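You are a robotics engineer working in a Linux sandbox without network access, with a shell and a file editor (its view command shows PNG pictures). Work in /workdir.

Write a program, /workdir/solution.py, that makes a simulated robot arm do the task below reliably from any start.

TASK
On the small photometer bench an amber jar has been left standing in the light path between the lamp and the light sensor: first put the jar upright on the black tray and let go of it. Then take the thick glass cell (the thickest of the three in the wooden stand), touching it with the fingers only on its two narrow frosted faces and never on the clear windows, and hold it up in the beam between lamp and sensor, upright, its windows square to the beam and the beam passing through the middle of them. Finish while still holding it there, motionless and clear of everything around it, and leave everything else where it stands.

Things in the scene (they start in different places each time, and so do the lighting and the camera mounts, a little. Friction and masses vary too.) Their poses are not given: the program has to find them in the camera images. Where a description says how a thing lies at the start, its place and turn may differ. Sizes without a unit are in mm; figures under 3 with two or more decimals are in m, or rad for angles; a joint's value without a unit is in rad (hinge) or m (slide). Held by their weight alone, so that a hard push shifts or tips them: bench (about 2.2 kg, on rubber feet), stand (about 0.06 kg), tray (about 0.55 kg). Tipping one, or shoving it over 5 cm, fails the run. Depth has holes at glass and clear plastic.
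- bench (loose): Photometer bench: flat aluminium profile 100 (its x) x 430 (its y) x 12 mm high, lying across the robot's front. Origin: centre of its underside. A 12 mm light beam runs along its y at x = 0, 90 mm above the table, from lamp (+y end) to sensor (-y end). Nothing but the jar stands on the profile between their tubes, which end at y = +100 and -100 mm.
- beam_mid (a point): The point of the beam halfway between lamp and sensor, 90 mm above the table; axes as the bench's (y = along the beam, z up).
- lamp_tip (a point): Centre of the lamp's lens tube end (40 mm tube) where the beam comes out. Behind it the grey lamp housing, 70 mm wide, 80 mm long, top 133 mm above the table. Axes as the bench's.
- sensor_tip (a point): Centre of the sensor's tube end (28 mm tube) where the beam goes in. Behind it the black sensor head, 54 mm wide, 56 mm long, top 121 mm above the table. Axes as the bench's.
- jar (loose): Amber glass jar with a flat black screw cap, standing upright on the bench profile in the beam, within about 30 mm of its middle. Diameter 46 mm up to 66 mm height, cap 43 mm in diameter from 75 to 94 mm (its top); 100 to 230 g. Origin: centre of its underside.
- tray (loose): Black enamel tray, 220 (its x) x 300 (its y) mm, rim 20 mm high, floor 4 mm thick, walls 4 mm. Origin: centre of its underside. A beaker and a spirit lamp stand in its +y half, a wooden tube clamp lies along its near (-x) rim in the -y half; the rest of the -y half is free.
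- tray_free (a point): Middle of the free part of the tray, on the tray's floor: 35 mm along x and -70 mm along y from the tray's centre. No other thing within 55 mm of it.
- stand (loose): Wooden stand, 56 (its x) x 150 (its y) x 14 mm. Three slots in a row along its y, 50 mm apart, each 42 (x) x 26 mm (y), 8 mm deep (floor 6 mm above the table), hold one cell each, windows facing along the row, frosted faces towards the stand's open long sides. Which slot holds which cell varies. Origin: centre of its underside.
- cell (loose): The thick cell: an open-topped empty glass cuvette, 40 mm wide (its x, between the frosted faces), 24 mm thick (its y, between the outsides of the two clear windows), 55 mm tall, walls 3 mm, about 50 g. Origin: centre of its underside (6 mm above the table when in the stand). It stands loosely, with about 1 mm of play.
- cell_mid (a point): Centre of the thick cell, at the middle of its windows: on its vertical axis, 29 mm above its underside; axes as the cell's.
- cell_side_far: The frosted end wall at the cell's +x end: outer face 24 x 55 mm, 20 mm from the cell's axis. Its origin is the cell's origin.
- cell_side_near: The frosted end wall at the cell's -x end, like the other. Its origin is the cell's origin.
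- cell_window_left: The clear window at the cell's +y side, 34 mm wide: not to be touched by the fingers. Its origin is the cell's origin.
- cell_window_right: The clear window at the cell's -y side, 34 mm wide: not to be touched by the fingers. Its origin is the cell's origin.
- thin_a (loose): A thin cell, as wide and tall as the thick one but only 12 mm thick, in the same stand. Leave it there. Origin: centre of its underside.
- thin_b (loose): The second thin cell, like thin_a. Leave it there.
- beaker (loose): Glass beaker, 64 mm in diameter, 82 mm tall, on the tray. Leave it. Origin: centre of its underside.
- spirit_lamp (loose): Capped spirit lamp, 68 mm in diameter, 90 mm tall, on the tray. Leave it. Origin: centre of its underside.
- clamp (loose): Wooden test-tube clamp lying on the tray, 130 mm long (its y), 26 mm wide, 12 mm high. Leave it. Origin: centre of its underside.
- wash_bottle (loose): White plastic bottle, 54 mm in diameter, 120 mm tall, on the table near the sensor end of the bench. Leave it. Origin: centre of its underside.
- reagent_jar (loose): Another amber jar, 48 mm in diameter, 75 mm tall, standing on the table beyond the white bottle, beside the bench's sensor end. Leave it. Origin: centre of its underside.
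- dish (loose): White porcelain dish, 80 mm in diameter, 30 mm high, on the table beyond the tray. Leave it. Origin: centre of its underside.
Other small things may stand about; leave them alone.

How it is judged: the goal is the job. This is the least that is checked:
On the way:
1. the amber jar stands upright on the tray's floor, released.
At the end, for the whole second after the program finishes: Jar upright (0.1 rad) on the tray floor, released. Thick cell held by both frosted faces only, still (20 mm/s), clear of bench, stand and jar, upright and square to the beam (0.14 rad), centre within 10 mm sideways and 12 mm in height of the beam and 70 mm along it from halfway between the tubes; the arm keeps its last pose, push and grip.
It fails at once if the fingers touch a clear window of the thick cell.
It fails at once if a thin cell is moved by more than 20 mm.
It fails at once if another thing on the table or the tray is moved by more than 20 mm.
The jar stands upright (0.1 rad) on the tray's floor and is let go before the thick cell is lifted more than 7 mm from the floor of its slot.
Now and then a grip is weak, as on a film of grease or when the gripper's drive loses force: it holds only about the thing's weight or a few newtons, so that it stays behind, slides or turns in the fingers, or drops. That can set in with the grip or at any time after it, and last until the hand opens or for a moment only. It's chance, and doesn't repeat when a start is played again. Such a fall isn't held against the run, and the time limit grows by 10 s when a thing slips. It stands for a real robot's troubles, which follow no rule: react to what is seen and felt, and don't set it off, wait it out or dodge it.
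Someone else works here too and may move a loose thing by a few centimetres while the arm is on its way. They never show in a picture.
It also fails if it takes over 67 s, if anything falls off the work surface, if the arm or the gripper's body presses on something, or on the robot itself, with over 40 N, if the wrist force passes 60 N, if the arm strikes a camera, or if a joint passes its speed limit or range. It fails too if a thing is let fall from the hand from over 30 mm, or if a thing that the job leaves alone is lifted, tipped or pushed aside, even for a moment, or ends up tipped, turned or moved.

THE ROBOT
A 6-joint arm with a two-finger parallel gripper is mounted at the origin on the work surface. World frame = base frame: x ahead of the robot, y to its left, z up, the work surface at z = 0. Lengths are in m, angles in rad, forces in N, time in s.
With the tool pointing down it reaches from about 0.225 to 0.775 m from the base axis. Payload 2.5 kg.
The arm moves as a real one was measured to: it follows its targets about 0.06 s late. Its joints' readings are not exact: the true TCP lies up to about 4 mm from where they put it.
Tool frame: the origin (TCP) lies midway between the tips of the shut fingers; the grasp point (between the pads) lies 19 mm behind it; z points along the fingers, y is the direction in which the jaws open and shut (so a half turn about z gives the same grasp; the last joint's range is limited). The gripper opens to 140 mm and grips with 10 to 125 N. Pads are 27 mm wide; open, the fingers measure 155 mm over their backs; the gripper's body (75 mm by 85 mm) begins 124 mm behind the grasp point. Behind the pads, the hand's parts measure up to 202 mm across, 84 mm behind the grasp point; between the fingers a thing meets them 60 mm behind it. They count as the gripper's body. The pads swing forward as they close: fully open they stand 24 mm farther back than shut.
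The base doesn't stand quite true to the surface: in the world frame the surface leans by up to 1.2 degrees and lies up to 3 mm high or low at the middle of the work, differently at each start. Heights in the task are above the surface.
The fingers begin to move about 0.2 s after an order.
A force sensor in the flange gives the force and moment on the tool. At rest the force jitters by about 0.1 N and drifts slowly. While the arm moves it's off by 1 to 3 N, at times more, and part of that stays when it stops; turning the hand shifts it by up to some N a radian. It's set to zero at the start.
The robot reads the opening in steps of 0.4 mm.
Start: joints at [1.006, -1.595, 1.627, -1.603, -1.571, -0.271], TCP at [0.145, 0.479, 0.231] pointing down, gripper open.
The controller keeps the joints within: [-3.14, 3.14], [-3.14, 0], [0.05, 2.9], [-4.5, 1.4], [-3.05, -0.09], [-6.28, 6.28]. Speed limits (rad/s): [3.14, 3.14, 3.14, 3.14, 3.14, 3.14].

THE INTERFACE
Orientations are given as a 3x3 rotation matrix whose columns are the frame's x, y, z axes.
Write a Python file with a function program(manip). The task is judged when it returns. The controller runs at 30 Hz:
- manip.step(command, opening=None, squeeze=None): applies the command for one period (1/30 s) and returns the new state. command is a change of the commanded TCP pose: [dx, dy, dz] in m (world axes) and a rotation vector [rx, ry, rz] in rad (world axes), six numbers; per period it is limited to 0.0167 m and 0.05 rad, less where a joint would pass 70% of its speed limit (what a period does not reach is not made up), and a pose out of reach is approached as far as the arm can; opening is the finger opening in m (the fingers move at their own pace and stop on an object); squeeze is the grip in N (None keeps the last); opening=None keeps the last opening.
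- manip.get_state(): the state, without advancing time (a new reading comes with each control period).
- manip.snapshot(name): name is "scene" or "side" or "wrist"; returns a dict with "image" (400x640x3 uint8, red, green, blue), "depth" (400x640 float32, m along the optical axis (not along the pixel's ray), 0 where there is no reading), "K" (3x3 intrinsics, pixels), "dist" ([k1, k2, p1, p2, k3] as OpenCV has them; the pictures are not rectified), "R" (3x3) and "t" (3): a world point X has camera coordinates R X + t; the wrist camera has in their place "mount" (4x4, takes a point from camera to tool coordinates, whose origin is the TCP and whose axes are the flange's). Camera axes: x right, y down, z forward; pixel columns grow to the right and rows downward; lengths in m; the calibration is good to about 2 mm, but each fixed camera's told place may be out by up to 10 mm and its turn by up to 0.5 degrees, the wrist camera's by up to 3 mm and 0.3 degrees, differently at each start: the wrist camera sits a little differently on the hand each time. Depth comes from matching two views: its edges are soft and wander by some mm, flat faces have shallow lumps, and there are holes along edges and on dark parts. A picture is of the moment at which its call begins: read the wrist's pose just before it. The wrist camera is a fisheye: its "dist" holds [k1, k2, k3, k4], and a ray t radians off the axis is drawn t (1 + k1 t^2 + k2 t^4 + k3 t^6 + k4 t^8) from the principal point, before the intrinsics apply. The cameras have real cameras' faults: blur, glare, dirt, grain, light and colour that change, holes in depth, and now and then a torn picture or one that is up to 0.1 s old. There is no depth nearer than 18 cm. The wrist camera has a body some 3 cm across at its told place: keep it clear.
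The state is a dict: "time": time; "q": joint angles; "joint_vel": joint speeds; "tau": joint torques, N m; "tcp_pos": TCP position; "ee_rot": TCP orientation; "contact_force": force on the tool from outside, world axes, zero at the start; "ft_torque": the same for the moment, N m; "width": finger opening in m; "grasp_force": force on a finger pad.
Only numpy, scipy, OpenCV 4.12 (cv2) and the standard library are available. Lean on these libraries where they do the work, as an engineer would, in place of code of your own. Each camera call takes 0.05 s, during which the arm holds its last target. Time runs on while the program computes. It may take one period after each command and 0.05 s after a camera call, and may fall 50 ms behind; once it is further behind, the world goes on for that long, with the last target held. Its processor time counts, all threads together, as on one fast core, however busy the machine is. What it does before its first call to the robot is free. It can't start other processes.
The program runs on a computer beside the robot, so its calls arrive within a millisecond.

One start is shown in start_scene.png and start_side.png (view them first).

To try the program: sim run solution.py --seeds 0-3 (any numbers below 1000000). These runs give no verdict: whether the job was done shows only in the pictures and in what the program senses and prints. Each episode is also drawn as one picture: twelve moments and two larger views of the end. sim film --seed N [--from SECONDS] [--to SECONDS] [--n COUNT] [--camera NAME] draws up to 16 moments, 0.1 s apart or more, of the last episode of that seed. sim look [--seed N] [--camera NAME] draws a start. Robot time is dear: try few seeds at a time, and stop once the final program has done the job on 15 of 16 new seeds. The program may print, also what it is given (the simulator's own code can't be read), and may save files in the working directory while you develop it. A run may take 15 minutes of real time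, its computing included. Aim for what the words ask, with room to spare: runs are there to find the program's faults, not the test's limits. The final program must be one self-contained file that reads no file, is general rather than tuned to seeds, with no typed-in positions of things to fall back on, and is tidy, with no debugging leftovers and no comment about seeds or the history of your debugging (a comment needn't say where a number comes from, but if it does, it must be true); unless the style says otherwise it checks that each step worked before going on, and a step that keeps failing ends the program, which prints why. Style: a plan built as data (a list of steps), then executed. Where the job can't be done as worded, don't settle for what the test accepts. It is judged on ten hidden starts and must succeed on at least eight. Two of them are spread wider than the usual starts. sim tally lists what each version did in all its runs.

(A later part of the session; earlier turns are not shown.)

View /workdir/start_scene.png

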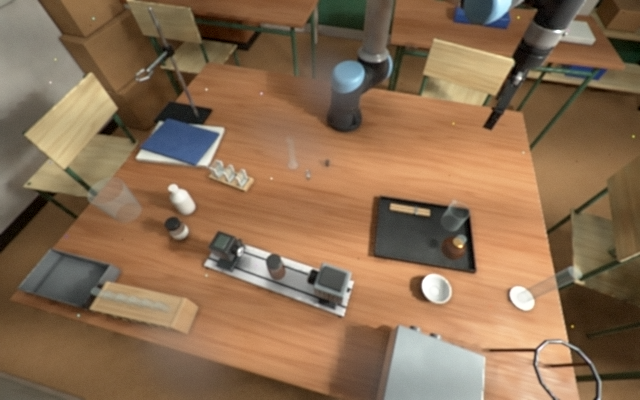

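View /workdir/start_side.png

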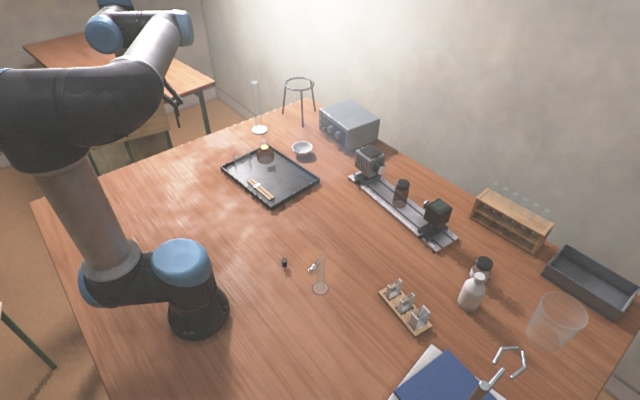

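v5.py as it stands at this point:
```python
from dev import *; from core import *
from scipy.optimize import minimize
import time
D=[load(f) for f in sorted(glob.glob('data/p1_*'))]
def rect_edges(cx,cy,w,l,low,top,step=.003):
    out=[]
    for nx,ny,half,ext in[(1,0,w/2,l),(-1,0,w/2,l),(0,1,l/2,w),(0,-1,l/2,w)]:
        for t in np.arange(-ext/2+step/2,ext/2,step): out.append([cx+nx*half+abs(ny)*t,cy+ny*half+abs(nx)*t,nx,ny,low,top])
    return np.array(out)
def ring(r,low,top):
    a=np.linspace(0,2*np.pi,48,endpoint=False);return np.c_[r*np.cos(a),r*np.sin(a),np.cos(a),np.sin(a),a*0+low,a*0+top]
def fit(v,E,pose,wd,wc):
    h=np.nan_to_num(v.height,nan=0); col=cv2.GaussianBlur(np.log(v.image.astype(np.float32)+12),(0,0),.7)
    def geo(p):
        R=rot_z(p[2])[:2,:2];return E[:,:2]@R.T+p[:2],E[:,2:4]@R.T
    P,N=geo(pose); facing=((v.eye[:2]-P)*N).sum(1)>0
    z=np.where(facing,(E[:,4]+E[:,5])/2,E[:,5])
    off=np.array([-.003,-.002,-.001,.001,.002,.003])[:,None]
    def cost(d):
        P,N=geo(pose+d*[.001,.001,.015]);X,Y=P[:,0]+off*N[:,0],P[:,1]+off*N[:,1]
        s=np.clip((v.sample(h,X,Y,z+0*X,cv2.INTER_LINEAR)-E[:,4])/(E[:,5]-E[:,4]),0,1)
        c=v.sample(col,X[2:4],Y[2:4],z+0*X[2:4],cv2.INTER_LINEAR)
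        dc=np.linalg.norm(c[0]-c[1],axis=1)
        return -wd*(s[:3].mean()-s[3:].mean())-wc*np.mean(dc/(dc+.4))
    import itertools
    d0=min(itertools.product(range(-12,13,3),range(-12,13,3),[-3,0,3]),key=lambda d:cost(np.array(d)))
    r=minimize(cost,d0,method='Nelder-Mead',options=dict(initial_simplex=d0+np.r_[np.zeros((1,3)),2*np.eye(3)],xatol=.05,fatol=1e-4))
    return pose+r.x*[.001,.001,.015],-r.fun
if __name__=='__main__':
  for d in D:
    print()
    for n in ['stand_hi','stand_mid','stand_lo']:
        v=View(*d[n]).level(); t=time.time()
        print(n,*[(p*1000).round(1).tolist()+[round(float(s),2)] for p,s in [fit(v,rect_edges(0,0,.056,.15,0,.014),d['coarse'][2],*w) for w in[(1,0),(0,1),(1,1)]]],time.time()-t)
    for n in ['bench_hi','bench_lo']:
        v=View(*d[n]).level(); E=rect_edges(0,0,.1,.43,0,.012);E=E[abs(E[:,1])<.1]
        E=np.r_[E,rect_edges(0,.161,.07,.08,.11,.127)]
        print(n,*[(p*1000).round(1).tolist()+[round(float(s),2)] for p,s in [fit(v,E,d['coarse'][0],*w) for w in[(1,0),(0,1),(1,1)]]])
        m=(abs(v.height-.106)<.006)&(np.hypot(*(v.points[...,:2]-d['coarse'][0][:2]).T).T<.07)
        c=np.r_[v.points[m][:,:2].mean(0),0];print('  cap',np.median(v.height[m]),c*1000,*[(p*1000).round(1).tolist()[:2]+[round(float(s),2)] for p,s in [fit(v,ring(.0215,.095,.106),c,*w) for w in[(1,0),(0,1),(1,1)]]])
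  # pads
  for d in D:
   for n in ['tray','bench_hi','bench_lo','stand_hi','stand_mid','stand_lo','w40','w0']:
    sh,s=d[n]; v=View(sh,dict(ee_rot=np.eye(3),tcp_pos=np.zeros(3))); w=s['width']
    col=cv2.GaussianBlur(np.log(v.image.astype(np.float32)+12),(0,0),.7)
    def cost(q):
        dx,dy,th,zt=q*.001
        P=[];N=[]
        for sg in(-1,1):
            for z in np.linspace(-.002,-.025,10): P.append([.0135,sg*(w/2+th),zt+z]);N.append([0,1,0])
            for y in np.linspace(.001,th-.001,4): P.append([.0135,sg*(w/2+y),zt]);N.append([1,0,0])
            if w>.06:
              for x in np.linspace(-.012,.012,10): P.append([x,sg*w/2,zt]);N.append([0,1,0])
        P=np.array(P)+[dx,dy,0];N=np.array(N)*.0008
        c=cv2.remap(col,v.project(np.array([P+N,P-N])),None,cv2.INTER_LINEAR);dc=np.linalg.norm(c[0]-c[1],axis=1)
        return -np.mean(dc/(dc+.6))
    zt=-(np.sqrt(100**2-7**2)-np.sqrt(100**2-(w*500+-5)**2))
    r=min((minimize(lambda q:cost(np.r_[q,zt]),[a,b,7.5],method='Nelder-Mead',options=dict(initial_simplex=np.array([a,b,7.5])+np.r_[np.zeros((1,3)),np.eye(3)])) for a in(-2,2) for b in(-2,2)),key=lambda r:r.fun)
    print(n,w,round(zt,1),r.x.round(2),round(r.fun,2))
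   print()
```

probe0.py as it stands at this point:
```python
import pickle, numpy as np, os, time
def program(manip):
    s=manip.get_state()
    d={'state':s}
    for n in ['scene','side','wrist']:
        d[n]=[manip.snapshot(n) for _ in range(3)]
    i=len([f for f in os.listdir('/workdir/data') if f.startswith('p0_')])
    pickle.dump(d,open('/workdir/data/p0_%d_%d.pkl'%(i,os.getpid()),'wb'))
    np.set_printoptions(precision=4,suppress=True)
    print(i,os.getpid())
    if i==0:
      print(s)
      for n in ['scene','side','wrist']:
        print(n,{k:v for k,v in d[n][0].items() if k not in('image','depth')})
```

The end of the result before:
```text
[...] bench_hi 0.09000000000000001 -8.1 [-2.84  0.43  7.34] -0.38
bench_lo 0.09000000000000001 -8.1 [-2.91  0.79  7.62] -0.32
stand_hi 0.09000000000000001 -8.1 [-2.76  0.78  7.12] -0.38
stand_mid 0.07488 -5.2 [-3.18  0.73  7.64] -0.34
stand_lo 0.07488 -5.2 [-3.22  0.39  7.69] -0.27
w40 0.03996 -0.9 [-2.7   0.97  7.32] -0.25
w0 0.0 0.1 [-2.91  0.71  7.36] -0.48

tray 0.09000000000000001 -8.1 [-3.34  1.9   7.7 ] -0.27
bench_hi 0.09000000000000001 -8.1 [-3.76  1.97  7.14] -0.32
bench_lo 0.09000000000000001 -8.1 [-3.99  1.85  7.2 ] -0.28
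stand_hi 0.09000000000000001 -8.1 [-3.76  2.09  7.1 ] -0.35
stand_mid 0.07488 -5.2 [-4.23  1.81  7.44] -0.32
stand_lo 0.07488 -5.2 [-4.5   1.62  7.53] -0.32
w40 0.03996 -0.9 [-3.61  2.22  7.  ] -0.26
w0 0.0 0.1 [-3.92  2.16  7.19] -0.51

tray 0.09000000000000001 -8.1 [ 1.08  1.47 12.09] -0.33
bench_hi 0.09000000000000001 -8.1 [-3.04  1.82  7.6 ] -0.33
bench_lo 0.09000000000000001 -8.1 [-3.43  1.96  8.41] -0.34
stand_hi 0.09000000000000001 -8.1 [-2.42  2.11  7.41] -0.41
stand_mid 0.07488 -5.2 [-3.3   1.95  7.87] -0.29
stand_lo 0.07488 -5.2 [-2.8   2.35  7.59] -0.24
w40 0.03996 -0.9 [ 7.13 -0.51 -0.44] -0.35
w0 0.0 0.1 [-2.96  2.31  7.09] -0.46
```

```bash
cd /workdir; cat > solution.py <<'E'
"""Clear the amber jar out of a photometer's beam, then hold the thick cell in it."""
import itertools
from collections import Counter, namedtuple

import cv2
import numpy as np
from scipy import ndimage
from scipy.optimize import minimize
from scipy.spatial.transform import Rotation

cv2.setNumThreads(1)

PERIOD = 1 / 30
TRAVEL_HEIGHT = 0.20
PAD_WIDTH, PAD_THICKNESS = 0.027, 0.0073
BENCH_TOP, BEAM_HEIGHT = 0.012, 0.090
TRAY_FLOOR, TRAY_FREE = 0.004, (0.035, -0.070)
SLOT_FLOOR, SLOTS = 0.006, (-0.05, 0.0, 0.05)
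JAR_HEIGHT, JAR_RADIUS, CAP_RADIUS = 0.094, 0.023, 0.0215
CELL_WIDTH, CELL_HEIGHT, CELL_MID, THICK, THIN = 0.040, 0.055, 0.029, 0.024, 0.012
JAR_HANG, CELL_HANG = 0.044, 0.018      # TCP above the underside of the thing held


class StepFailed(Exception):
    pass


def require(condition, why):
    if not condition:
        raise StepFailed(why)


# ---------------------------------------------------------------- geometry

def turn(axis, angle):
    return Rotation.from_euler(axis, angle).as_matrix()


def transform(frame, points):
    return np.asarray(points) @ frame[:3, :3].T + frame[:3, 3]


def pose(x=0.0, y=0.0, z=0.0, rot=np.eye(3)):
    frame = np.eye(4)
    frame[:3, :3], frame[:3, 3] = rot, (x, y, z)
    return frame


def yaw_of(frame):
    return np.arctan2(frame[1, 0], frame[0, 0])


def distance(a, b):
    return np.linalg.norm(a[:2, 3] - b[:2, 3])


DOWN = np.array([[0.0, 1, 0], [1, 0, 0], [0, 0, -1]])


def tool_at(frame, x, y, z):
    """Tool pointing down at a point of a thing's frame: jaws along its x, camera to its +y."""
    return frame @ pose(x, y, z, DOWN)


# ---------------------------------------------------------------- cameras

class View:
    """One colour and depth picture, with each pixel's height above the table."""

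    rays = {}

    def __init__(self, shot, tool=None, mount_error=np.zeros(3)):
        self.image, self.depth, self.K, self.dist = shot["image"], shot["depth"], shot["K"], shot["dist"]
        self.tool = tool
        if tool is None:
            self.camera = np.linalg.inv(pose(*shot["t"], shot["R"]))
        else:
            self.camera = tool @ pose(*-mount_error) @ shot["mount"]
        self.eye = self.camera[:3, 3]
        self.colour = cv2.GaussianBlur(np.log(self.image.astype(np.float32) + 12), (0, 0), 0.7)
        rays = self._rays() @ self.camera[:3, :3].T.astype(np.float32)
        depth = np.where(self.depth > 0, self.depth, np.float32(np.nan))
        self.points = rays * depth[..., None] + self.eye.astype(np.float32)
        self.plane = self._fit_table()
        a, b, c = self.plane.astype(np.float32)
        self.height = self.points[..., 2] - a * self.points[..., 0] - b * self.points[..., 1] - c

    def _rays(self):
        key = self.K.tobytes()
        if key not in self.rays:
            v, u = np.indices(self.depth.shape, np.float32)
            lens = cv2 if self.tool is None else cv2.fisheye
            flat = lens.undistortPoints(np.dstack([u, v]).reshape(-1, 1, 2), self.K, self.dist)
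            self.rays[key] = np.dstack([flat.reshape(*u.shape, 2), np.ones_like(u)])
        return self.rays[key]

    def _fit_table(self):
        p = self.points[::4, ::4].reshape(-1, 3).astype(float)
        p = p[(p[:, 0] > 0.1) & (np.hypot(p[:, 0], p[:, 1]) < 0.85) & (abs(p[:, 2]) < 0.045)]
        if self.tool is not None:
            p = p[np.linalg.norm(p[:, :2] - self.eye[:2], axis=1) < 0.3]
        require(len(p) > 300, "the table is not in the picture")
        design, keep = np.c_[p[:, :2], np.ones(len(p))], np.ones(len(p), bool)
        for share in (70, 60, 50, 50, 50, 50):
            plane = np.linalg.lstsq(design[keep], p[keep, 2], rcond=None)[0]
            misfit = abs(design @ plane - p[:, 2])
            keep = misfit < max(np.percentile(misfit, share), 0.002)
        return plane

    def frame(self, x, y, yaw):
        """The frame of a thing that stands on the table at this place."""
        a, b, c = self.plane
        return pose(x, y, a * x + b * y + c, Rotation.from_rotvec([b, -a, 0]).as_matrix() @ turn("z", yaw))

    def above(self, x, y, height):
        a, b, c = self.plane
        return np.stack(np.broadcast_arrays(x - a * height, y - b * height, a * x + b * y + c + height), -1)

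    def project(self, points):
        x, y, z = np.moveaxis((points - self.eye) @ self.camera[:3, :3], -1, 0)
        if self.tool is None:
            k1, k2, p1, p2, k3 = self.dist
            x, y = x / z, y / z
            r2 = np.minimum(x * x + y * y, 1.5)
            gain = 1 + r2 * (k1 + r2 * (k2 + r2 * k3))
            x, y = (x * gain + 2 * p1 * x * y + p2 * (r2 + 2 * x * x),
                    y * gain + 2 * p2 * x * y + p1 * (r2 + 2 * y * y))
        else:
            k1, k2, k3, k4 = self.dist
            r = np.hypot(x, y) + 1e-9
            t = np.arctan2(r, z)
            t2 = t * t
            gain = t * (1 + t2 * (k1 + t2 * (k2 + t2 * (k3 + t2 * k4)))) / r
            x, y = x * gain, y * gain
        return np.stack([self.K[0, 0] * x + self.K[0, 2], self.K[1, 1] * y + self.K[1, 2]], -1).astype(np.float32)

    def sample(self, picture, points, smooth=False, outside=0.0):
        """A picture's values where a 2-D array of world points is seen."""
        return cv2.remap(picture, self.project(points), None,
                         cv2.INTER_LINEAR if smooth else cv2.INTER_NEAREST, borderValue=outside)

    def seen_height(self, x, y, height):
        """Height of what the camera sees on its ray through each point; NaN where it has no depth."""
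        return self.sample(self.height, self.above(x, y, height), outside=np.nan)

    def contrast(self, points, across):
        """Strength (0 to 1) of the colour edge at each point, between point + across and point - across."""
        sides = self.sample(self.colour, np.array([points + across, points - across]), smooth=True)
        step = np.linalg.norm(sides[0] - sides[1], axis=-1)
        return step / (step + 0.4)


def polish(cost, start, step=1.0):
    start = np.asarray(start, float)
    simplex = start + step * np.vstack([np.zeros(len(start)), np.eye(len(start))])
    best = minimize(cost, start, method="Nelder-Mead",
                    options=dict(initial_simplex=simplex, xatol=0.05, fatol=1e-3))
    return best.x, best.fun


def measure_mount_error(view, width):
    """How far from their true place in the tool frame the wrist camera sees the finger pads."""
    tip = np.sqrt(0.1 ** 2 - (width / 2 - 0.005) ** 2) - 0.1     # the pads swing on 100 mm links
    front, points, across = PAD_WIDTH / 2, [], []
    for side in (-1, 1):
        for s in np.linspace(0.1, 0.9, 8):
            points += [(front, side * (width / 2 + PAD_THICKNESS), tip - 0.025 * s),
                       (front, side * (width / 2 + PAD_THICKNESS * s), tip),
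                       (front - PAD_WIDTH * s, side * width / 2, tip)]
            across += [(0, 1, 0), (1, 0, 0), (0, 1, 0)]
    points, across = np.array(points), 0.0008 * np.array(across) @ view.tool[:3, :3].T

    def cost(mm):
        return -view.contrast(transform(view.tool, points + np.r_[mm, 0] / 1000), across).mean()

    mm, _ = polish(cost, min(itertools.product(range(-8, 9, 2), repeat=2), key=cost))
    return np.r_[mm, 0] / 1000


# ---------------------------------------------------------------- finding things

Face = namedtuple("Face", "y width length low top")      # a raised rectangle on a thing's y axis

PROFILE = Face(0.0, 0.100, 0.430, 0.0, BENCH_TOP)
LAMP = Face(0.161, 0.070, 0.080, 0.110, 0.128)
SENSOR = Face(-0.150, 0.054, 0.056, 0.100, 0.119)
TRAY = Face(0.0, 0.220, 0.300, 0.0, 0.020)
STAND = Face(0.0, 0.056, 0.150, 0.0, 0.014)


def patch(face, margin=0.0):
    return lambda x, y: (abs(x) < face.width / 2 + margin) & (abs(y - face.y) < face.length / 2 + margin)


def band(face, inner, outer):
    return lambda x, y: patch(face, outer)(x, y) & ~patch(face, inner)(x, y)


# A layer says: on rays through this height, `test` holds over `inside` but not in the rest of `around`.
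Layer = namedtuple("Layer", "height test inside around")
Model = namedtuple("Model", "name radius layers least_score")


def top_layer(face):
    return Layer(face.top, lambda h: abs(h - face.top) < 0.012, patch(face), patch(face, 0.015))


def base_layer(face):
    return Layer(face.top, lambda h: ~(h < face.top / 2), patch(face), patch(face, 0.015))


BENCH_MODEL = Model("bench", 0.24, [top_layer(LAMP), top_layer(SENSOR), base_layer(PROFILE)], 0.25)
TRAY_MODEL = Model("tray", 0.22, [
    Layer(0.015, lambda h: np.clip(np.nan_to_num(h / 0.014, nan=0.4), 0, 1),
          band(TRAY, -0.008, 0.004), band(TRAY, -0.02, 0.02))], 0.15)
STAND_MODEL = Model("stand", 0.11, [
    base_layer(STAND),
    Layer(0.035, lambda h: ~(h < 0.02) & ~(h > 0.065),
          lambda x, y: (abs(x) < CELL_WIDTH / 2) & (abs(abs(abs(y) - 0.025) - 0.025) < 0.01),
          patch(STAND, 0.02))], 0.35)


def search(views, model, xs, ys, yaws):
    """Template matching of a model on a top-down grid; returns (x, y, yaw)."""
    grid = np.meshgrid(xs, ys, indexing="ij")
    step = xs[1] - xs[0]
    half = int(model.radius / step)
    u, v = np.mgrid[-half:half + 1, -half:half + 1] * step
    evidence = [np.mean([layer.test(view.seen_height(*grid, layer.height)) for view in views], 0).astype(np.float32)
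                for layer in model.layers]
    best_score, best = -np.inf, None
    for yaw in yaws:
        x, y = np.cos(yaw) * u + np.sin(yaw) * v, np.cos(yaw) * v - np.sin(yaw) * u
        score = 0
        for seen, layer in zip(evidence, model.layers):
            inside = layer.inside(x, y)
            around = layer.around(x, y) & ~inside
            kernel = (inside / inside.sum() - around / around.sum()).astype(np.float32)
            score = score + cv2.filter2D(seen, -1, kernel, borderType=cv2.BORDER_CONSTANT) / len(evidence)
        i = np.unravel_index(score.argmax(), score.shape)
        if score[i] > best_score:
            best_score, best = score[i], np.array([grid[0][i], grid[1][i], yaw])
    print("   ", model.name, round(float(best_score), 2), best.round(3))  #DEV
    require(best_score > model.least_score, f"the {model.name} is not to be seen")
    return best


def search_table(views, model):
    place = search(views, model, np.arange(0.05, 0.95, 0.005), np.arange(-0.7, 0.8, 0.005),
                   np.radians(np.arange(-85, 90, 5)))
    return views[0].frame(*place)


def search_near(view, model, frame):
    span = np.arange(-model.radius - 0.04, model.radius + 0.04, 0.003)
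    return search([view], model, frame[0, 3] + span, frame[1, 3] + span,
                  yaw_of(frame) + np.radians(np.arange(-18, 19, 3)))


def outline(face):
    """Points along a face's edge: rows of x, y, outward normal, foot and top of the step."""
    rows = []
    for sign in (-1, 1):
        rows += [(sign * face.width / 2, face.y + t, sign, 0, face.low, face.top)
                 for t in np.linspace(-0.48, 0.48, int(face.length / 0.003)) * face.length]
        rows += [(t, face.y + sign * face.length / 2, 0, sign, face.low, face.top)
                 for t in np.linspace(-0.48, 0.48, int(face.width / 0.003)) * face.width]
    return np.array(rows)


def circle(radius, low, top):
    angles = np.linspace(0, 2 * np.pi, 48, endpoint=False)
    return np.array([(radius * np.cos(a), radius * np.sin(a), np.cos(a), np.sin(a), low, top) for a in angles])


def fit_outline(view, edge, place):
    """Settles an outline on the steps in depth and colour; returns the thing's frame and the fit's strength."""
    height, low, top = np.nan_to_num(view.height), edge[:, 4], edge[:, 5]
    offsets = np.array([-3, -2, -1, 1, 2, 3])[:, None, None] / 1000
    unit = np.array([0.001, 0.001, 0.015])

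    def lay(x, y, yaw):
        rot = np.array([[np.cos(yaw), np.sin(yaw)], [-np.sin(yaw), np.cos(yaw)]])
        return edge[:, :2] @ rot + (x, y), edge[:, 2:4] @ rot

    spots, normals = lay(*place)
    level = np.where(((view.eye[:2] - spots) * normals).sum(1) > 0, (low + top) / 2, top)

    def cost(change):
        spots, normals = lay(*place + unit * change)
        points, across = view.above(*spots.T, level), np.c_[normals, 0 * level]
        raised = np.clip((view.sample(height, points + offsets * across, smooth=True) - low) / (top - low), 0, 1)
        return raised[3:].mean() - raised[:3].mean() - view.contrast(points, 0.001 * across).mean()

    change, value = polish(cost, min(itertools.product((-3, 0, 3), repeat=3), key=cost), 2.0)
    print("    fit", round(-value, 2), (1000 * (place + unit * change)).round(1))  #DEV
    return view.frame(*place + unit * change), -value


def find_bench(view, frame):
    rails = outline(PROFILE)
    edge = np.vstack([rails[abs(rails[:, 1]) < 0.1], outline(LAMP)])
    frame, strength = fit_outline(view, edge, search_near(view, BENCH_MODEL, frame))
    require(strength > 0.5, "the bench's outline is unclear")
    return frame


def find_stand(view, frame):
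    frame, strength = fit_outline(view, outline(STAND), search_near(view, STAND_MODEL, frame))
    require(strength > 0.5, "the stand's outline is unclear")
    return frame


def find_cap(view, near, support, reach):
    """The frame under an upright jar whose cap is within reach of a frame."""
    top, step = support + JAR_HEIGHT, 0.002
    span = np.arange(-reach - 0.03, reach + 0.03, step)
    x, y = np.meshgrid(near[0, 3] + span, near[1, 3] + span, indexing="ij")
    level = (abs(view.seen_height(x, y, top) - top) < 0.005).astype(np.float32)
    radius = np.hypot(*np.mgrid[-15:16, -15:16]) * step
    disc, rim = radius < CAP_RADIUS, (radius > CAP_RADIUS) & (radius < 0.03)
    score = cv2.filter2D(level, -1, (disc / disc.sum() - rim / rim.sum()).astype(np.float32),
                         borderType=cv2.BORDER_CONSTANT)
    i = np.unravel_index(score.argmax(), score.shape)
    print("    cap", score[i])  #DEV
    require(score[i] > 0.45, "the jar's cap is not to be seen")
    frame, _ = fit_outline(view, circle(CAP_RADIUS, top - 0.012, top), np.array([x[i], y[i], 0.0]))
    return view.frame(*frame[:2, 3], yaw_of(near))


def box_corners(width, length, height):
    return np.array(list(itertools.product((-width / 2, width / 2), (-length / 2, length / 2), (0, height))))


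def silhouette(view, points):
    mask = np.zeros(view.depth.shape, np.uint8)
    cv2.fillConvexPoly(mask, np.round(16 * cv2.convexHull(view.project(points))).astype(np.int32), 1, shift=4)
    return mask.astype(bool)


def find_thick_slot(view, stand):
    """The slot where glass fills the strip that a thick cell would cover and a thin one leave free."""
    glass = ~(view.height < STAND.top + 0.006)
    cover = []
    for y in SLOTS:
        thick, thin = (silhouette(view, transform(stand @ pose(0, y, SLOT_FLOOR), box_corners(w, t, CELL_HEIGHT)))
                       for w, t in ((0.03, THICK - 0.002), (CELL_WIDTH, THIN + 0.004)))
        cover.append(glass[thick & ~thin].mean())
    print("    cover", np.round(cover, 2))  #DEV
    order = np.argsort(cover)
    require(cover[order[2]] - cover[order[1]] > 0.3, "no cell looks thicker than the others")
    return SLOTS[order[2]]


# ---------------------------------------------------------------- routes

class Terrain:
    """Top-down map of how high things stand. Space counts as free only where a camera sees through it."""

    STEP = 0.01
    X, Y = np.meshgrid(np.arange(-0.1, 0.95, STEP), np.arange(-0.7, 0.8, STEP), indexing="ij")

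    def __init__(self, views):
        heights = [cv2.medianBlur(np.nan_to_num(view.height, nan=1.0), 3) for view in views]
        self.top = np.full(self.X.shape, TRAY.top)
        solid = np.ones(self.X.shape, bool)
        for z in np.arange(0.03, 0.17, 0.015):
            for view, height in zip(views, heights):
                solid &= view.sample(height, view.above(self.X, self.Y, z), outside=1.0) > z - 0.01
            self.top[solid] = z + 0.015
            solid = ndimage.binary_dilation(solid)

    def forget(self, frame, radius):
        self.top[np.hypot(self.X - frame[0, 3], self.Y - frame[1, 3]) < radius] = TRAY.top

    def within(self, radius):
        size = 2 * round(radius / self.STEP) + 1
        return cv2.dilate(self.top, cv2.getStructuringElement(cv2.MORPH_ELLIPSE, (size, size)))

    def route(self, start, goal, hang):
        """A low, short way with one bend, round things rather than over them; returns the bend and TCP height."""
        needed = np.maximum(self.within(0.06) + hang + 0.015, self.within(0.10) - 0.06)
        reach = np.hypot(self.X, self.Y)
        needed[(reach < 0.27) | (reach > 0.77)] += 1.0
        bends = np.c_[self.X[::2, ::2].ravel(), self.Y[::2, ::2].ravel()]
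        share = np.linspace(0, 1, 40)[:, None, None]
        ways = np.vstack([end + share * (bends - end) for end in (start, goal)])
        cells = np.round((ways - (self.X[0, 0], self.Y[0, 0])) / self.STEP).astype(int)
        heights = needed[cells[..., 0], cells[..., 1]]
        length = np.linalg.norm(bends - start, axis=1) + np.linalg.norm(bends - goal, axis=1)
        best = np.argmin(heights.max(0) + 0.5 * heights.mean(0) + 0.15 * length)
        return bends[best], heights[:, best].max() % 1.0


# ---------------------------------------------------------------- the robot

class Robot:
    def __init__(self, manip):
        self.manip = manip
        self.state = manip.get_state()
        self.target = self.tool
        self.mount_error = np.zeros(3)

    @property
    def tool(self):
        return pose(*self.state["tcp_pos"], self.state["ee_rot"])

    def step(self, target=None, opening=None, squeeze=None):
        target = self.target if target is None else target
        spin = Rotation.from_matrix(target[:3, :3] @ self.target[:3, :3].T).as_rotvec()
        self.state = self.manip.step(np.r_[target[:3, 3] - self.target[:3, 3], spin], opening, squeeze)
        self.target = target

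    def wait(self, seconds):
        for _ in range(round(seconds / PERIOD)):
            self.step()

    def path(self, goals, speed):
        """Poses, one a period, along straight lines with the start, the bends and the end smoothed."""
        base = Rotation.from_matrix(self.target[:3, :3])
        knots = np.array([np.r_[g[:3, 3], (Rotation.from_matrix(g[:3, :3]) * base.inv()).as_rotvec()]
                          for g in (self.target, *goals)])
        rows = [knots[:1]]
        for a, b in zip(knots, knots[1:]):
            seconds = max(np.linalg.norm((b - a)[:3]) / speed, np.linalg.norm((b - a)[3:]) / 1.1, PERIOD)
            rows.append(np.linspace(a, b, int(np.ceil(seconds / PERIOD)) + 1)[1:])
        window = np.hanning(13)[1:-1]
        rows = np.pad(np.vstack(rows), ((4, 5), (0, 0)), mode="edge")
        rows = ndimage.convolve1d(rows, window / window.sum(), axis=0, mode="nearest")
        return [pose(*row[:3], (Rotation.from_rotvec(row[3:]) * base).as_matrix()) for row in rows]

    def move(self, *goals, speed=0.35, opening=None):
        for target in self.path(goals, speed):
            self.step(target, opening)

    def rest(self):
        self.wait(0.2)

    def press_down(self, goal, speed=0.015):
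        """Moves slowly towards a goal below until something pushes back; tells whether it did."""
        zero = self.state["contact_force"][2]
        for target in self.path([goal], speed):
            self.step(target)
            if self.state["contact_force"][2] - zero > 4.0:
                self.step(self.tool)
                return True
        return False

    def close_on(self, size, squeeze):
        for opening in np.arange(size + 0.010, size - 0.008, -0.0015):
            self.step(opening=opening, squeeze=squeeze)
        self.wait(0.5)

    def look(self):
        self.rest()
        return View(self.manip.snapshot("wrist"), self.tool, self.mount_error)

    def look_around(self):
        return [View(self.manip.snapshot(name)) for name in ("scene", "side")]


# ---------------------------------------------------------------- the steps

class Job:
    def __init__(self, manip):
        self.robot = Robot(manip)

    def travel(self, goal, opening=None):
        robot = self.robot
        lifted = [g.copy() for g in (robot.target, goal)]
        for g in lifted:
            g[2, 3] = max(g[2, 3], TRAVEL_HEIGHT)
        robot.move(*lifted, goal, opening=opening)

    def carry(self, goal, hang):
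        robot = self.robot
        bend, height = self.terrain.route(robot.target[:2, 3], goal[:2, 3], hang)
        print("    route", bend, height)  #DEV
        start, end = robot.target.copy(), goal.copy()
        start[2, 3] = end[2, 3] = height + self.bench[2, 3]
        middle = end.copy()
        middle[:2, 3] = bend
        robot.move(start, speed=0.15)
        robot.look()
        robot.move(middle, end, speed=0.2)

    def survey(self):
        views = self.robot.look_around()
        self.bench, self.tray, self.stand = (search_table(views, m) for m in (BENCH_MODEL, TRAY_MODEL, STAND_MODEL))

    def locate_jar(self):
        robot = self.robot
        self.travel(tool_at(self.bench, 0, -0.04, TRAVEL_HEIGHT), opening=0.08)
        view = robot.look()
        robot.mount_error = robot.mount_error + measure_mount_error(view, robot.state["width"])
        print("    mount", robot.mount_error)  #DEV
        view = robot.look()
        self.bench = find_bench(view, self.bench)
        self.jar = find_cap(view, self.bench, BENCH_TOP, 0.06)
        self.terrain = Terrain([view, *robot.look_around()])
        self.terrain.forget(self.jar, 0.045)

    def grip_jar(self):
        robot = self.robot
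        robot.move(tool_at(self.jar, 0, -0.025, 0.135))
        self.jar = find_cap(robot.look(), self.jar, BENCH_TOP, 0.05)
        robot.move(tool_at(self.jar, 0, 0, 0.125), tool_at(self.jar, 0, 0, BENCH_TOP + JAR_HANG), speed=0.15)
        robot.look()
        robot.close_on(2 * JAR_RADIUS, 40)
        robot.look()

    def place_jar(self):
        robot = self.robot
        self.carry(tool_at(self.tray, *TRAY_FREE, 0.1), JAR_HANG)
        view = robot.look()
        self.tray = view.frame(*search_near(view, TRAY_MODEL, self.tray))
        robot.move(tool_at(self.tray, *TRAY_FREE, TRAY_FLOOR + JAR_HANG + 0.008), speed=0.1)
        robot.look()
        require(robot.press_down(tool_at(self.tray, *TRAY_FREE, TRAY_FLOOR + JAR_HANG - 0.01)), "no tray felt")
        print("    touch", transform(np.linalg.inv(self.tray), robot.tool[:3, 3]))  #DEV
        robot.step(opening=0.075)
        robot.wait(0.5)
        robot.move(tool_at(self.tray, *TRAY_FREE, 0.12), tool_at(self.tray, TRAY_FREE[0], TRAY_FREE[1] - 0.04, 0.18))
        self.jar = find_cap(robot.look(), self.tray @ pose(*TRAY_FREE), TRAY_FLOOR, 0.04)

    def locate_cell(self):
        robot = self.robot
        self.travel(tool_at(self.stand, 0, -0.08, TRAVEL_HEIGHT), opening=0.068)
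        view = robot.look()
        self.stand = find_stand(view, self.stand)
        self.terrain = Terrain([view, *robot.look_around()])
        robot.move(tool_at(self.stand, 0, -0.06, 0.15))
        view = robot.look()
        self.stand = find_stand(view, self.stand)
        self.slot = find_thick_slot(view, self.stand)
        #DEVHOOK

    def grip_cell(self):
        robot = self.robot
        robot.move(tool_at(self.stand, 0, self.slot, 0.14), tool_at(self.stand, 0, self.slot, 0.08))
        find_stand(robot.look(), self.stand)
        robot.move(tool_at(self.stand, 0, self.slot, SLOT_FLOOR + CELL_HANG), speed=0.1)
        robot.look()
        robot.close_on(CELL_WIDTH, 30)
        robot.look()
        robot.move(tool_at(self.stand, 0, self.slot, SLOT_FLOOR + CELL_HANG + 0.015), speed=0.04)

    def present_cell(self):
        robot = self.robot
        self.carry(tool_at(self.bench, 0, 0, 0.1), CELL_HANG)
        self.bench = find_bench(robot.look(), self.bench)
        robot.move(tool_at(self.bench, 0, 0, BEAM_HEIGHT - CELL_MID + CELL_HANG), speed=0.1)
        robot.look()
        robot.look_around()


PLAN = [Job.survey, Job.locate_jar, Job.grip_jar, Job.place_jar, Job.locate_cell, Job.grip_cell, Job.present_cell]


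def program(manip):
    job = Job(manip)
    for step in PLAN:
        print(round(job.robot.state["time"], 1), step.__name__)
        step(job)
E
cat > mk.py <<'E'
import sys
src=open('solution.py').read().replace('def program(manip)','def _program(manip)')
extra=open(sys.argv[1]).read() if len(sys.argv)>1 else ''
open('rec.py','w').write(src+'''
import pickle,os,sys,traceback,time
np.set_printoptions(precision=4,suppress=True)
class Rec:
    def __init__(s,m): s.m=m;s.log=[];s.shots=[];s.op=None
    def get_state(s): return s.m.get_state()
    def who(s):
        f=sys._getframe(2);n=[]
        while f and f.f_code.co_name!='_program': n.append(f.f_code.co_name);f=f.f_back
        return '/'.join(n[::-1])
    def step(s,c,opening=None,squeeze=None):
        st=s.m.step(c,opening,squeeze); s.op=s.op if opening is None else opening
        s.log.append(dict(st,who=s.who(),op=s.op));return st
    def snapshot(s,n):
        st=s.m.get_state();sh=s.m.snapshot(n);s.shots.append((n,sh,st,s.who()));return sh
'''+extra+'''
def program(manip):
    r=Rec(manip)
    try: _program(r)
    except Exception: print(traceback.format_exc()[-900:])
    name='r%06d'%(int(r.shots[0][1]['t'][0]*1e7)%1000000)
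    print('REC',name,'end',round(manip.get_state()['time'],1))
    pickle.dump((r.log,r.shots),open('/workdir/data/'+name+'.pkl','wb'))
''')
E
cat > x_flip.py <<'E'
_lc=Job.locate_cell
def locate_cell(self):
    _lc(self); r=self.robot
    r.move(tool_at(self.stand,0,-.06,.17)); v=r.look(); a=find_stand(v,self.stand); ta=r.tool
    print('mount again',measure_mount_error(v,r.state['width']))
    g=tool_at(self.stand,0,0,.17)@pose(rot=turn('z',1.57)); r.move(g)
    r.move(tool_at(self.stand,0,.06,.17)@pose(rot=turn('z',3.14))); b=find_stand(r.look(),self.stand)
    print('FLIP residual in tool',ta[:3,:3].T@(a[:3,3]-b[:3,3])*500,'mount',r.mount_error*1000)
    r.move(g); r.move(tool_at(self.stand,0,-.06,.17))
PLAN[4]=locate_cell
E
python3 mk.py x_flip.py; time sim run rec.py --seeds 0-3
```

```text
seed 0: ran (33.67 s, 0.37 s of it while the program computed)
  peaks (forces smoothed over 0.04 s; joint_speed as a share of its limit): {'wrist_N': 5.07, 'joint_speed': 0.37}
  printed:
    0.0 survey
        bench 0.57 [ 0.545 -0.07  -0.175]
        tray 0.37 [0.385 0.42  0.   ]
        stand 0.67 [ 0.39 -0.19  0.  ]
    0.0 locate_jar
        mount [-0.0041  0.0019  0.    ]
        bench 0.48 [ 0.547 -0.071 -0.174]
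        fit 0.85 [ 547.9  -74.9 -163.7]
        cap 0.84033614
        fit 0.84 [563.4 -42.9  12.2]
    3.3 grip_jar
        cap 0.8822129
        fit 1.13 [563.3 -39.4  50.7]
    6.7 place_jar
        route [ 0.44 -0.02] 0.09000000000000002
        tray 0.32 [0.389 0.421 0.   ]
        touch [ 0.0351 -0.07    0.0452]
        cap 0.85714287
        fit 0.61 [423.  350.4  13.1]
    14.0 locate_cell
        stand 0.75 [ 0.393 -0.19  -0.105]
        fit 1.01 [ 392.7 -191.1  -66.8]
        stand 0.74 [ 0.393 -0.191 -0.067]
        fit 1.01 [ 393.3 -189.7  -59.7]
        cover [0.89 0.   0.  ]
        stand 0.77 [ 0.393 -0.19  -0.06 ]
        fit 1.04 [ 393.6 -190.5  -65. ]
    mount again [0.0003 0.0002 0.    ]
        stand 0.72 [ 0.396 -0.193 -0.06 ]
        fit 1.06 [ 396.  -194.4  -78.3]
    FLIP residual in tool [ 1.8464 -1.3165  0.2352] mount [-4.0688  1.8894  0.    ]
    25.3 grip_cell
        stand 0.65 [ 0.393 -0.19  -0.06 ]
        fit 1.12 [ 394.3 -189.9  -65.8]
    29.2 present_cell
        route [ 0.48 -0.06] 0.108
        bench 0.21 [ 0.55  -0.073 -0.164]
    le "/workdir/rec.py", line 551, in present_cell
        self.bench = find_bench(robot.look(), self.bench)
                     ~~~~~~~~~~^^^^^^^^^^^^^^^^^^^^^^^^^^
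      File "/workdir/rec.py", line 303, in find_bench
        frame, strength = fit_outline(view, edge, search_near(view, BENCH_MODEL, frame))
                                                  ~~~~~~~~~~~^^^^^^^^^^^^^^^^^^^^^^^^^^
      File "/workdir/rec.py", line 256, in search_near
        return search([view], model, frame[0, 3] + span, frame[1, 3] + span,
                      yaw_of(frame) + np.radians(np.arange(-18, 19, 3)))
      File "/workdir/rec.py", line 244, in search
        require(best_score > model.least_score, f"the {model.name} is not to be seen")
        ~~~~~~~^^^^^^^^^^^^^^^^^^^^^^^^^^^^^^^^^^^^^^^^^^^^^^^^^^^^^^^^^^^^^^^^^^^^^^^
      File "/workdir/rec.py", line 30, in require
        raise StepFailed(why)
    program.StepFailed: the bench is not to be seen
    
    REC r632882 end 32.3
seed 1: ran (35.11 s, 0.56 s of it while the program computed)
  peaks (forces smoothed over 0.04 s; joint_speed as a share of its limit): {'wrist_N': 9.13, 'joint_speed': 0.37}
  printed:
    0.0 survey
        bench 0.58 [0.58  0.13  0.175]
        tray 0.36 [0.315 0.375 0.   ]
        stand 0.66 [ 0.43  -0.285 -0.349]
    0.0 locate_jar
        mount [-0.0029 -0.0008  0.    ]
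        bench 0.47 [0.576 0.135 0.175]
        fit 0.93 [575.8 138.1 173.1]
        cap 0.86260504
        fit 1.07 [575.2  96.9 -33.1]
    3.1 grip_jar
        cap 0.8007003
        fit 1.07 [574.3  97.2  65.8]
    6.5 place_jar
        route [0.48 0.16] 0.09000000000000002
        tray 0.33 [0.313 0.373 0.052]
        touch [ 0.0353 -0.0699  0.0437]
        cap 0.8459384
        fit 0.69 [353.6 301.8  39.1]
    13.1 locate_cell
        stand 0.79 [ 0.424 -0.285 -0.349]
        fit 1.14 [ 426.4 -284.5 -331.4]
        stand 0.76 [ 0.426 -0.285 -0.332]
        fit 1.19 [ 427.  -285.3 -322.9]
        cover [0.03 1.   0.  ]
        stand 0.76 [ 0.424 -0.285 -0.323]
        fit 1.13 [ 426.7 -285.5 -325.8]
    mount again [-0.0005 -0.      0.    ]
        stand 0.76 [ 0.43  -0.288 -0.323]
        fit 1.08 [ 428.  -286.6 -331.5]
    FLIP residual in tool [ 0.2984 -0.7653  0.2537] mount [-2.9459 -0.822   0.    ]
    24.4 grip_cell
        stand 0.51 [ 0.424 -0.282 -0.375]
        fit 1.07 [ 427.6 -284.5 -329.4]
    28.5 present_cell
        route [0.48 0.08] 0.123
        bench 0.41 [0.578 0.134 0.173]
        fit 0.86 [577.  135.3 172. ]
    REC r259087 end 33.8
seed 2: ran (35.68 s, 0.3 s of it while the program computed)
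  peaks (forces smoothed over 0.04 s; joint_speed as a share of its limit): {'wrist_N': 6.34, 'joint_speed': 0.37}
  printed:
    0.0 survey
        bench 0.65 [ 0.665  0.045 -0.175]
        tray 0.31 [0.335 0.29  0.087]
        stand 0.65 [ 0.465 -0.295 -0.698]
    0.0 locate_jar
        mount [-0.0039  0.0019  0.    ]
        bench 0.46 [ 0.664  0.035 -0.122]
        fit 0.88 [ 664.3   37.8 -143.8]
        cap 0.8879552
        fit 1.03 [676.5  40.2  26.6]
    3.2 grip_jar
        cap 0.862465
        fit 1.04 [676.1  41.5  68.5]
    6.5 place_jar
        route [0.62 0.06] 0.079
        tray 0.33 [0.336 0.282 0.087]
        touch [ 0.0352 -0.07    0.0448]
        cap 0.91302526
        fit 0.82 [377.8 214.5 -61.8]
    13.0 locate_cell
        stand 0.71 [ 0.462 -0.304 -0.698]
        fit 1.04 [ 463.2 -305.3 -672.9]
        stand 0.71 [ 0.463 -0.305 -0.673]
        fit 1.05 [ 463.2 -305.3 -670.5]
        cover [1. 0. 0.]
        stand 0.74 [ 0.463 -0.305 -0.67 ]
        fit 0.99 [ 463.  -304.9 -676.5]
    mount again [-0.      0.0001  0.    ]
        stand 0.75 [ 0.463 -0.308 -0.67 ]
        fit 1.06 [ 461.7 -306.4 -683.8]
    FLIP residual in tool [1.0187 0.0365 0.307 ] mount [-3.8577  1.9103  0.    ]
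    24.2 grip_cell
        stand 0.63 [ 0.46  -0.302 -0.723]
        fit 1.13 [ 463.3 -304.  -677.6]
    28.1 present_cell
        route [ 0.38 -0.14] 0.15299999999999997
        bench 0.44 [ 0.663  0.037 -0.144]
        fit 0.8 [ 663.9   38.6 -141.7]
    REC r838275 end 34.4
seed 3: ran (26.96 s, 0.42 s of it while the program computed)
  peaks (forces smoothed over 0.04 s; joint_speed as a share of its limit): {'wrist_N': 9.5, 'joint_speed': 0.36}
  printed:
    0.0 survey
        bench 0.54 [0.58 0.05 0.  ]
        tray 0.37 [0.325 0.335 0.   ]
        stand 0.68 [ 0.465 -0.32   0.087]
    0.0 locate_jar
        mount [-0.0024  0.0001  0.    ]
        bench 0.48 [0.585 0.052 0.052]
        fit 0.94 [583.8  50.4  40. ]
        cap 0.8710084
        fit 0.92 [581.8  78.5  24.3]
    3.1 grip_jar
        cap 0.88459384
        fit 1.21 [583.   80.3 -64.2]
    6.5 place_jar
        route [0.5  0.08] 0.09000000000000002
        tray 0.33 [0.326 0.336 0.052]
        touch [ 0.0353 -0.07    0.0437]
        cap 0.8739496
        fit 0.71 [364.3 267.9  65. ]
    13.1 locate_cell
        stand 0.74 [ 0.465 -0.317  0.087]
        fit 1.03 [ 465.3 -317.    83.6]
        stand 0.74 [ 0.465 -0.317  0.084]
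        fit 1.17 [ 466.2 -317.1   83.7]
        cover [0.01 0.01 1.  ]
        stand 0.75 [ 0.466 -0.317  0.084]
        fit 1.12 [ 466.5 -317.7   86.2]
    mount again [-0.0001  0.0013  0.    ]
        stand 0.74 [ 0.466 -0.32   0.084]
        fit 1.04 [ 466.2 -319.6  105.9]
    FLIP residual in tool [0.9397 0.2133 0.1199] mount [-2.436   0.1404  0.    ]
    24.5 grip_cell
        stand 0.48 [ 0.586 -0.395 -0.021]
        fit 0.27 [ 577.8 -391.7   -3.7]
    Traceback (most recent call last):
      File "/workdir/rec.py", line 593, in program
        try: _program(r)
             ~~~~~~~~^^^
      File "/workdir/rec.py", line 564, in _program
        step(job)
        ~~~~^^^^^
      File "/workdir/rec.py", line 541, in grip_cell
        find_stand(robot.look(), self.stand)
        ~~~~~~~~~~^^^^^^^^^^^^^^^^^^^^^^^^^^
      File "/workdir/rec.py", line 310, in find_stand
        require(strength > 0.5, "the stand's outline is unclear")
        ~~~~~~~^^^^^^^^^^^^^^^^^^^^^^^^^^^^^^^^^^^^^^^^^^^^^^^^^^
      File "/workdir/rec.py", line 30, in require
        raise StepFailed(why)
    program.StepFailed: the stand's outline is unclear
    
    REC r754745 end 25.6
seed 0 drawn, picture: /workdir/pics/film_16_0.png
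seed 1 drawn, picture: /workdir/pics/film_16_1.png
seed 2 drawn, picture: /workdir/pics/film_16_2.png
seed 3 drawn, picture: /workdir/pics/film_16_3.png
4 run

real	2m27.258s
user	0m0.068s
sys	0m0.026s
```

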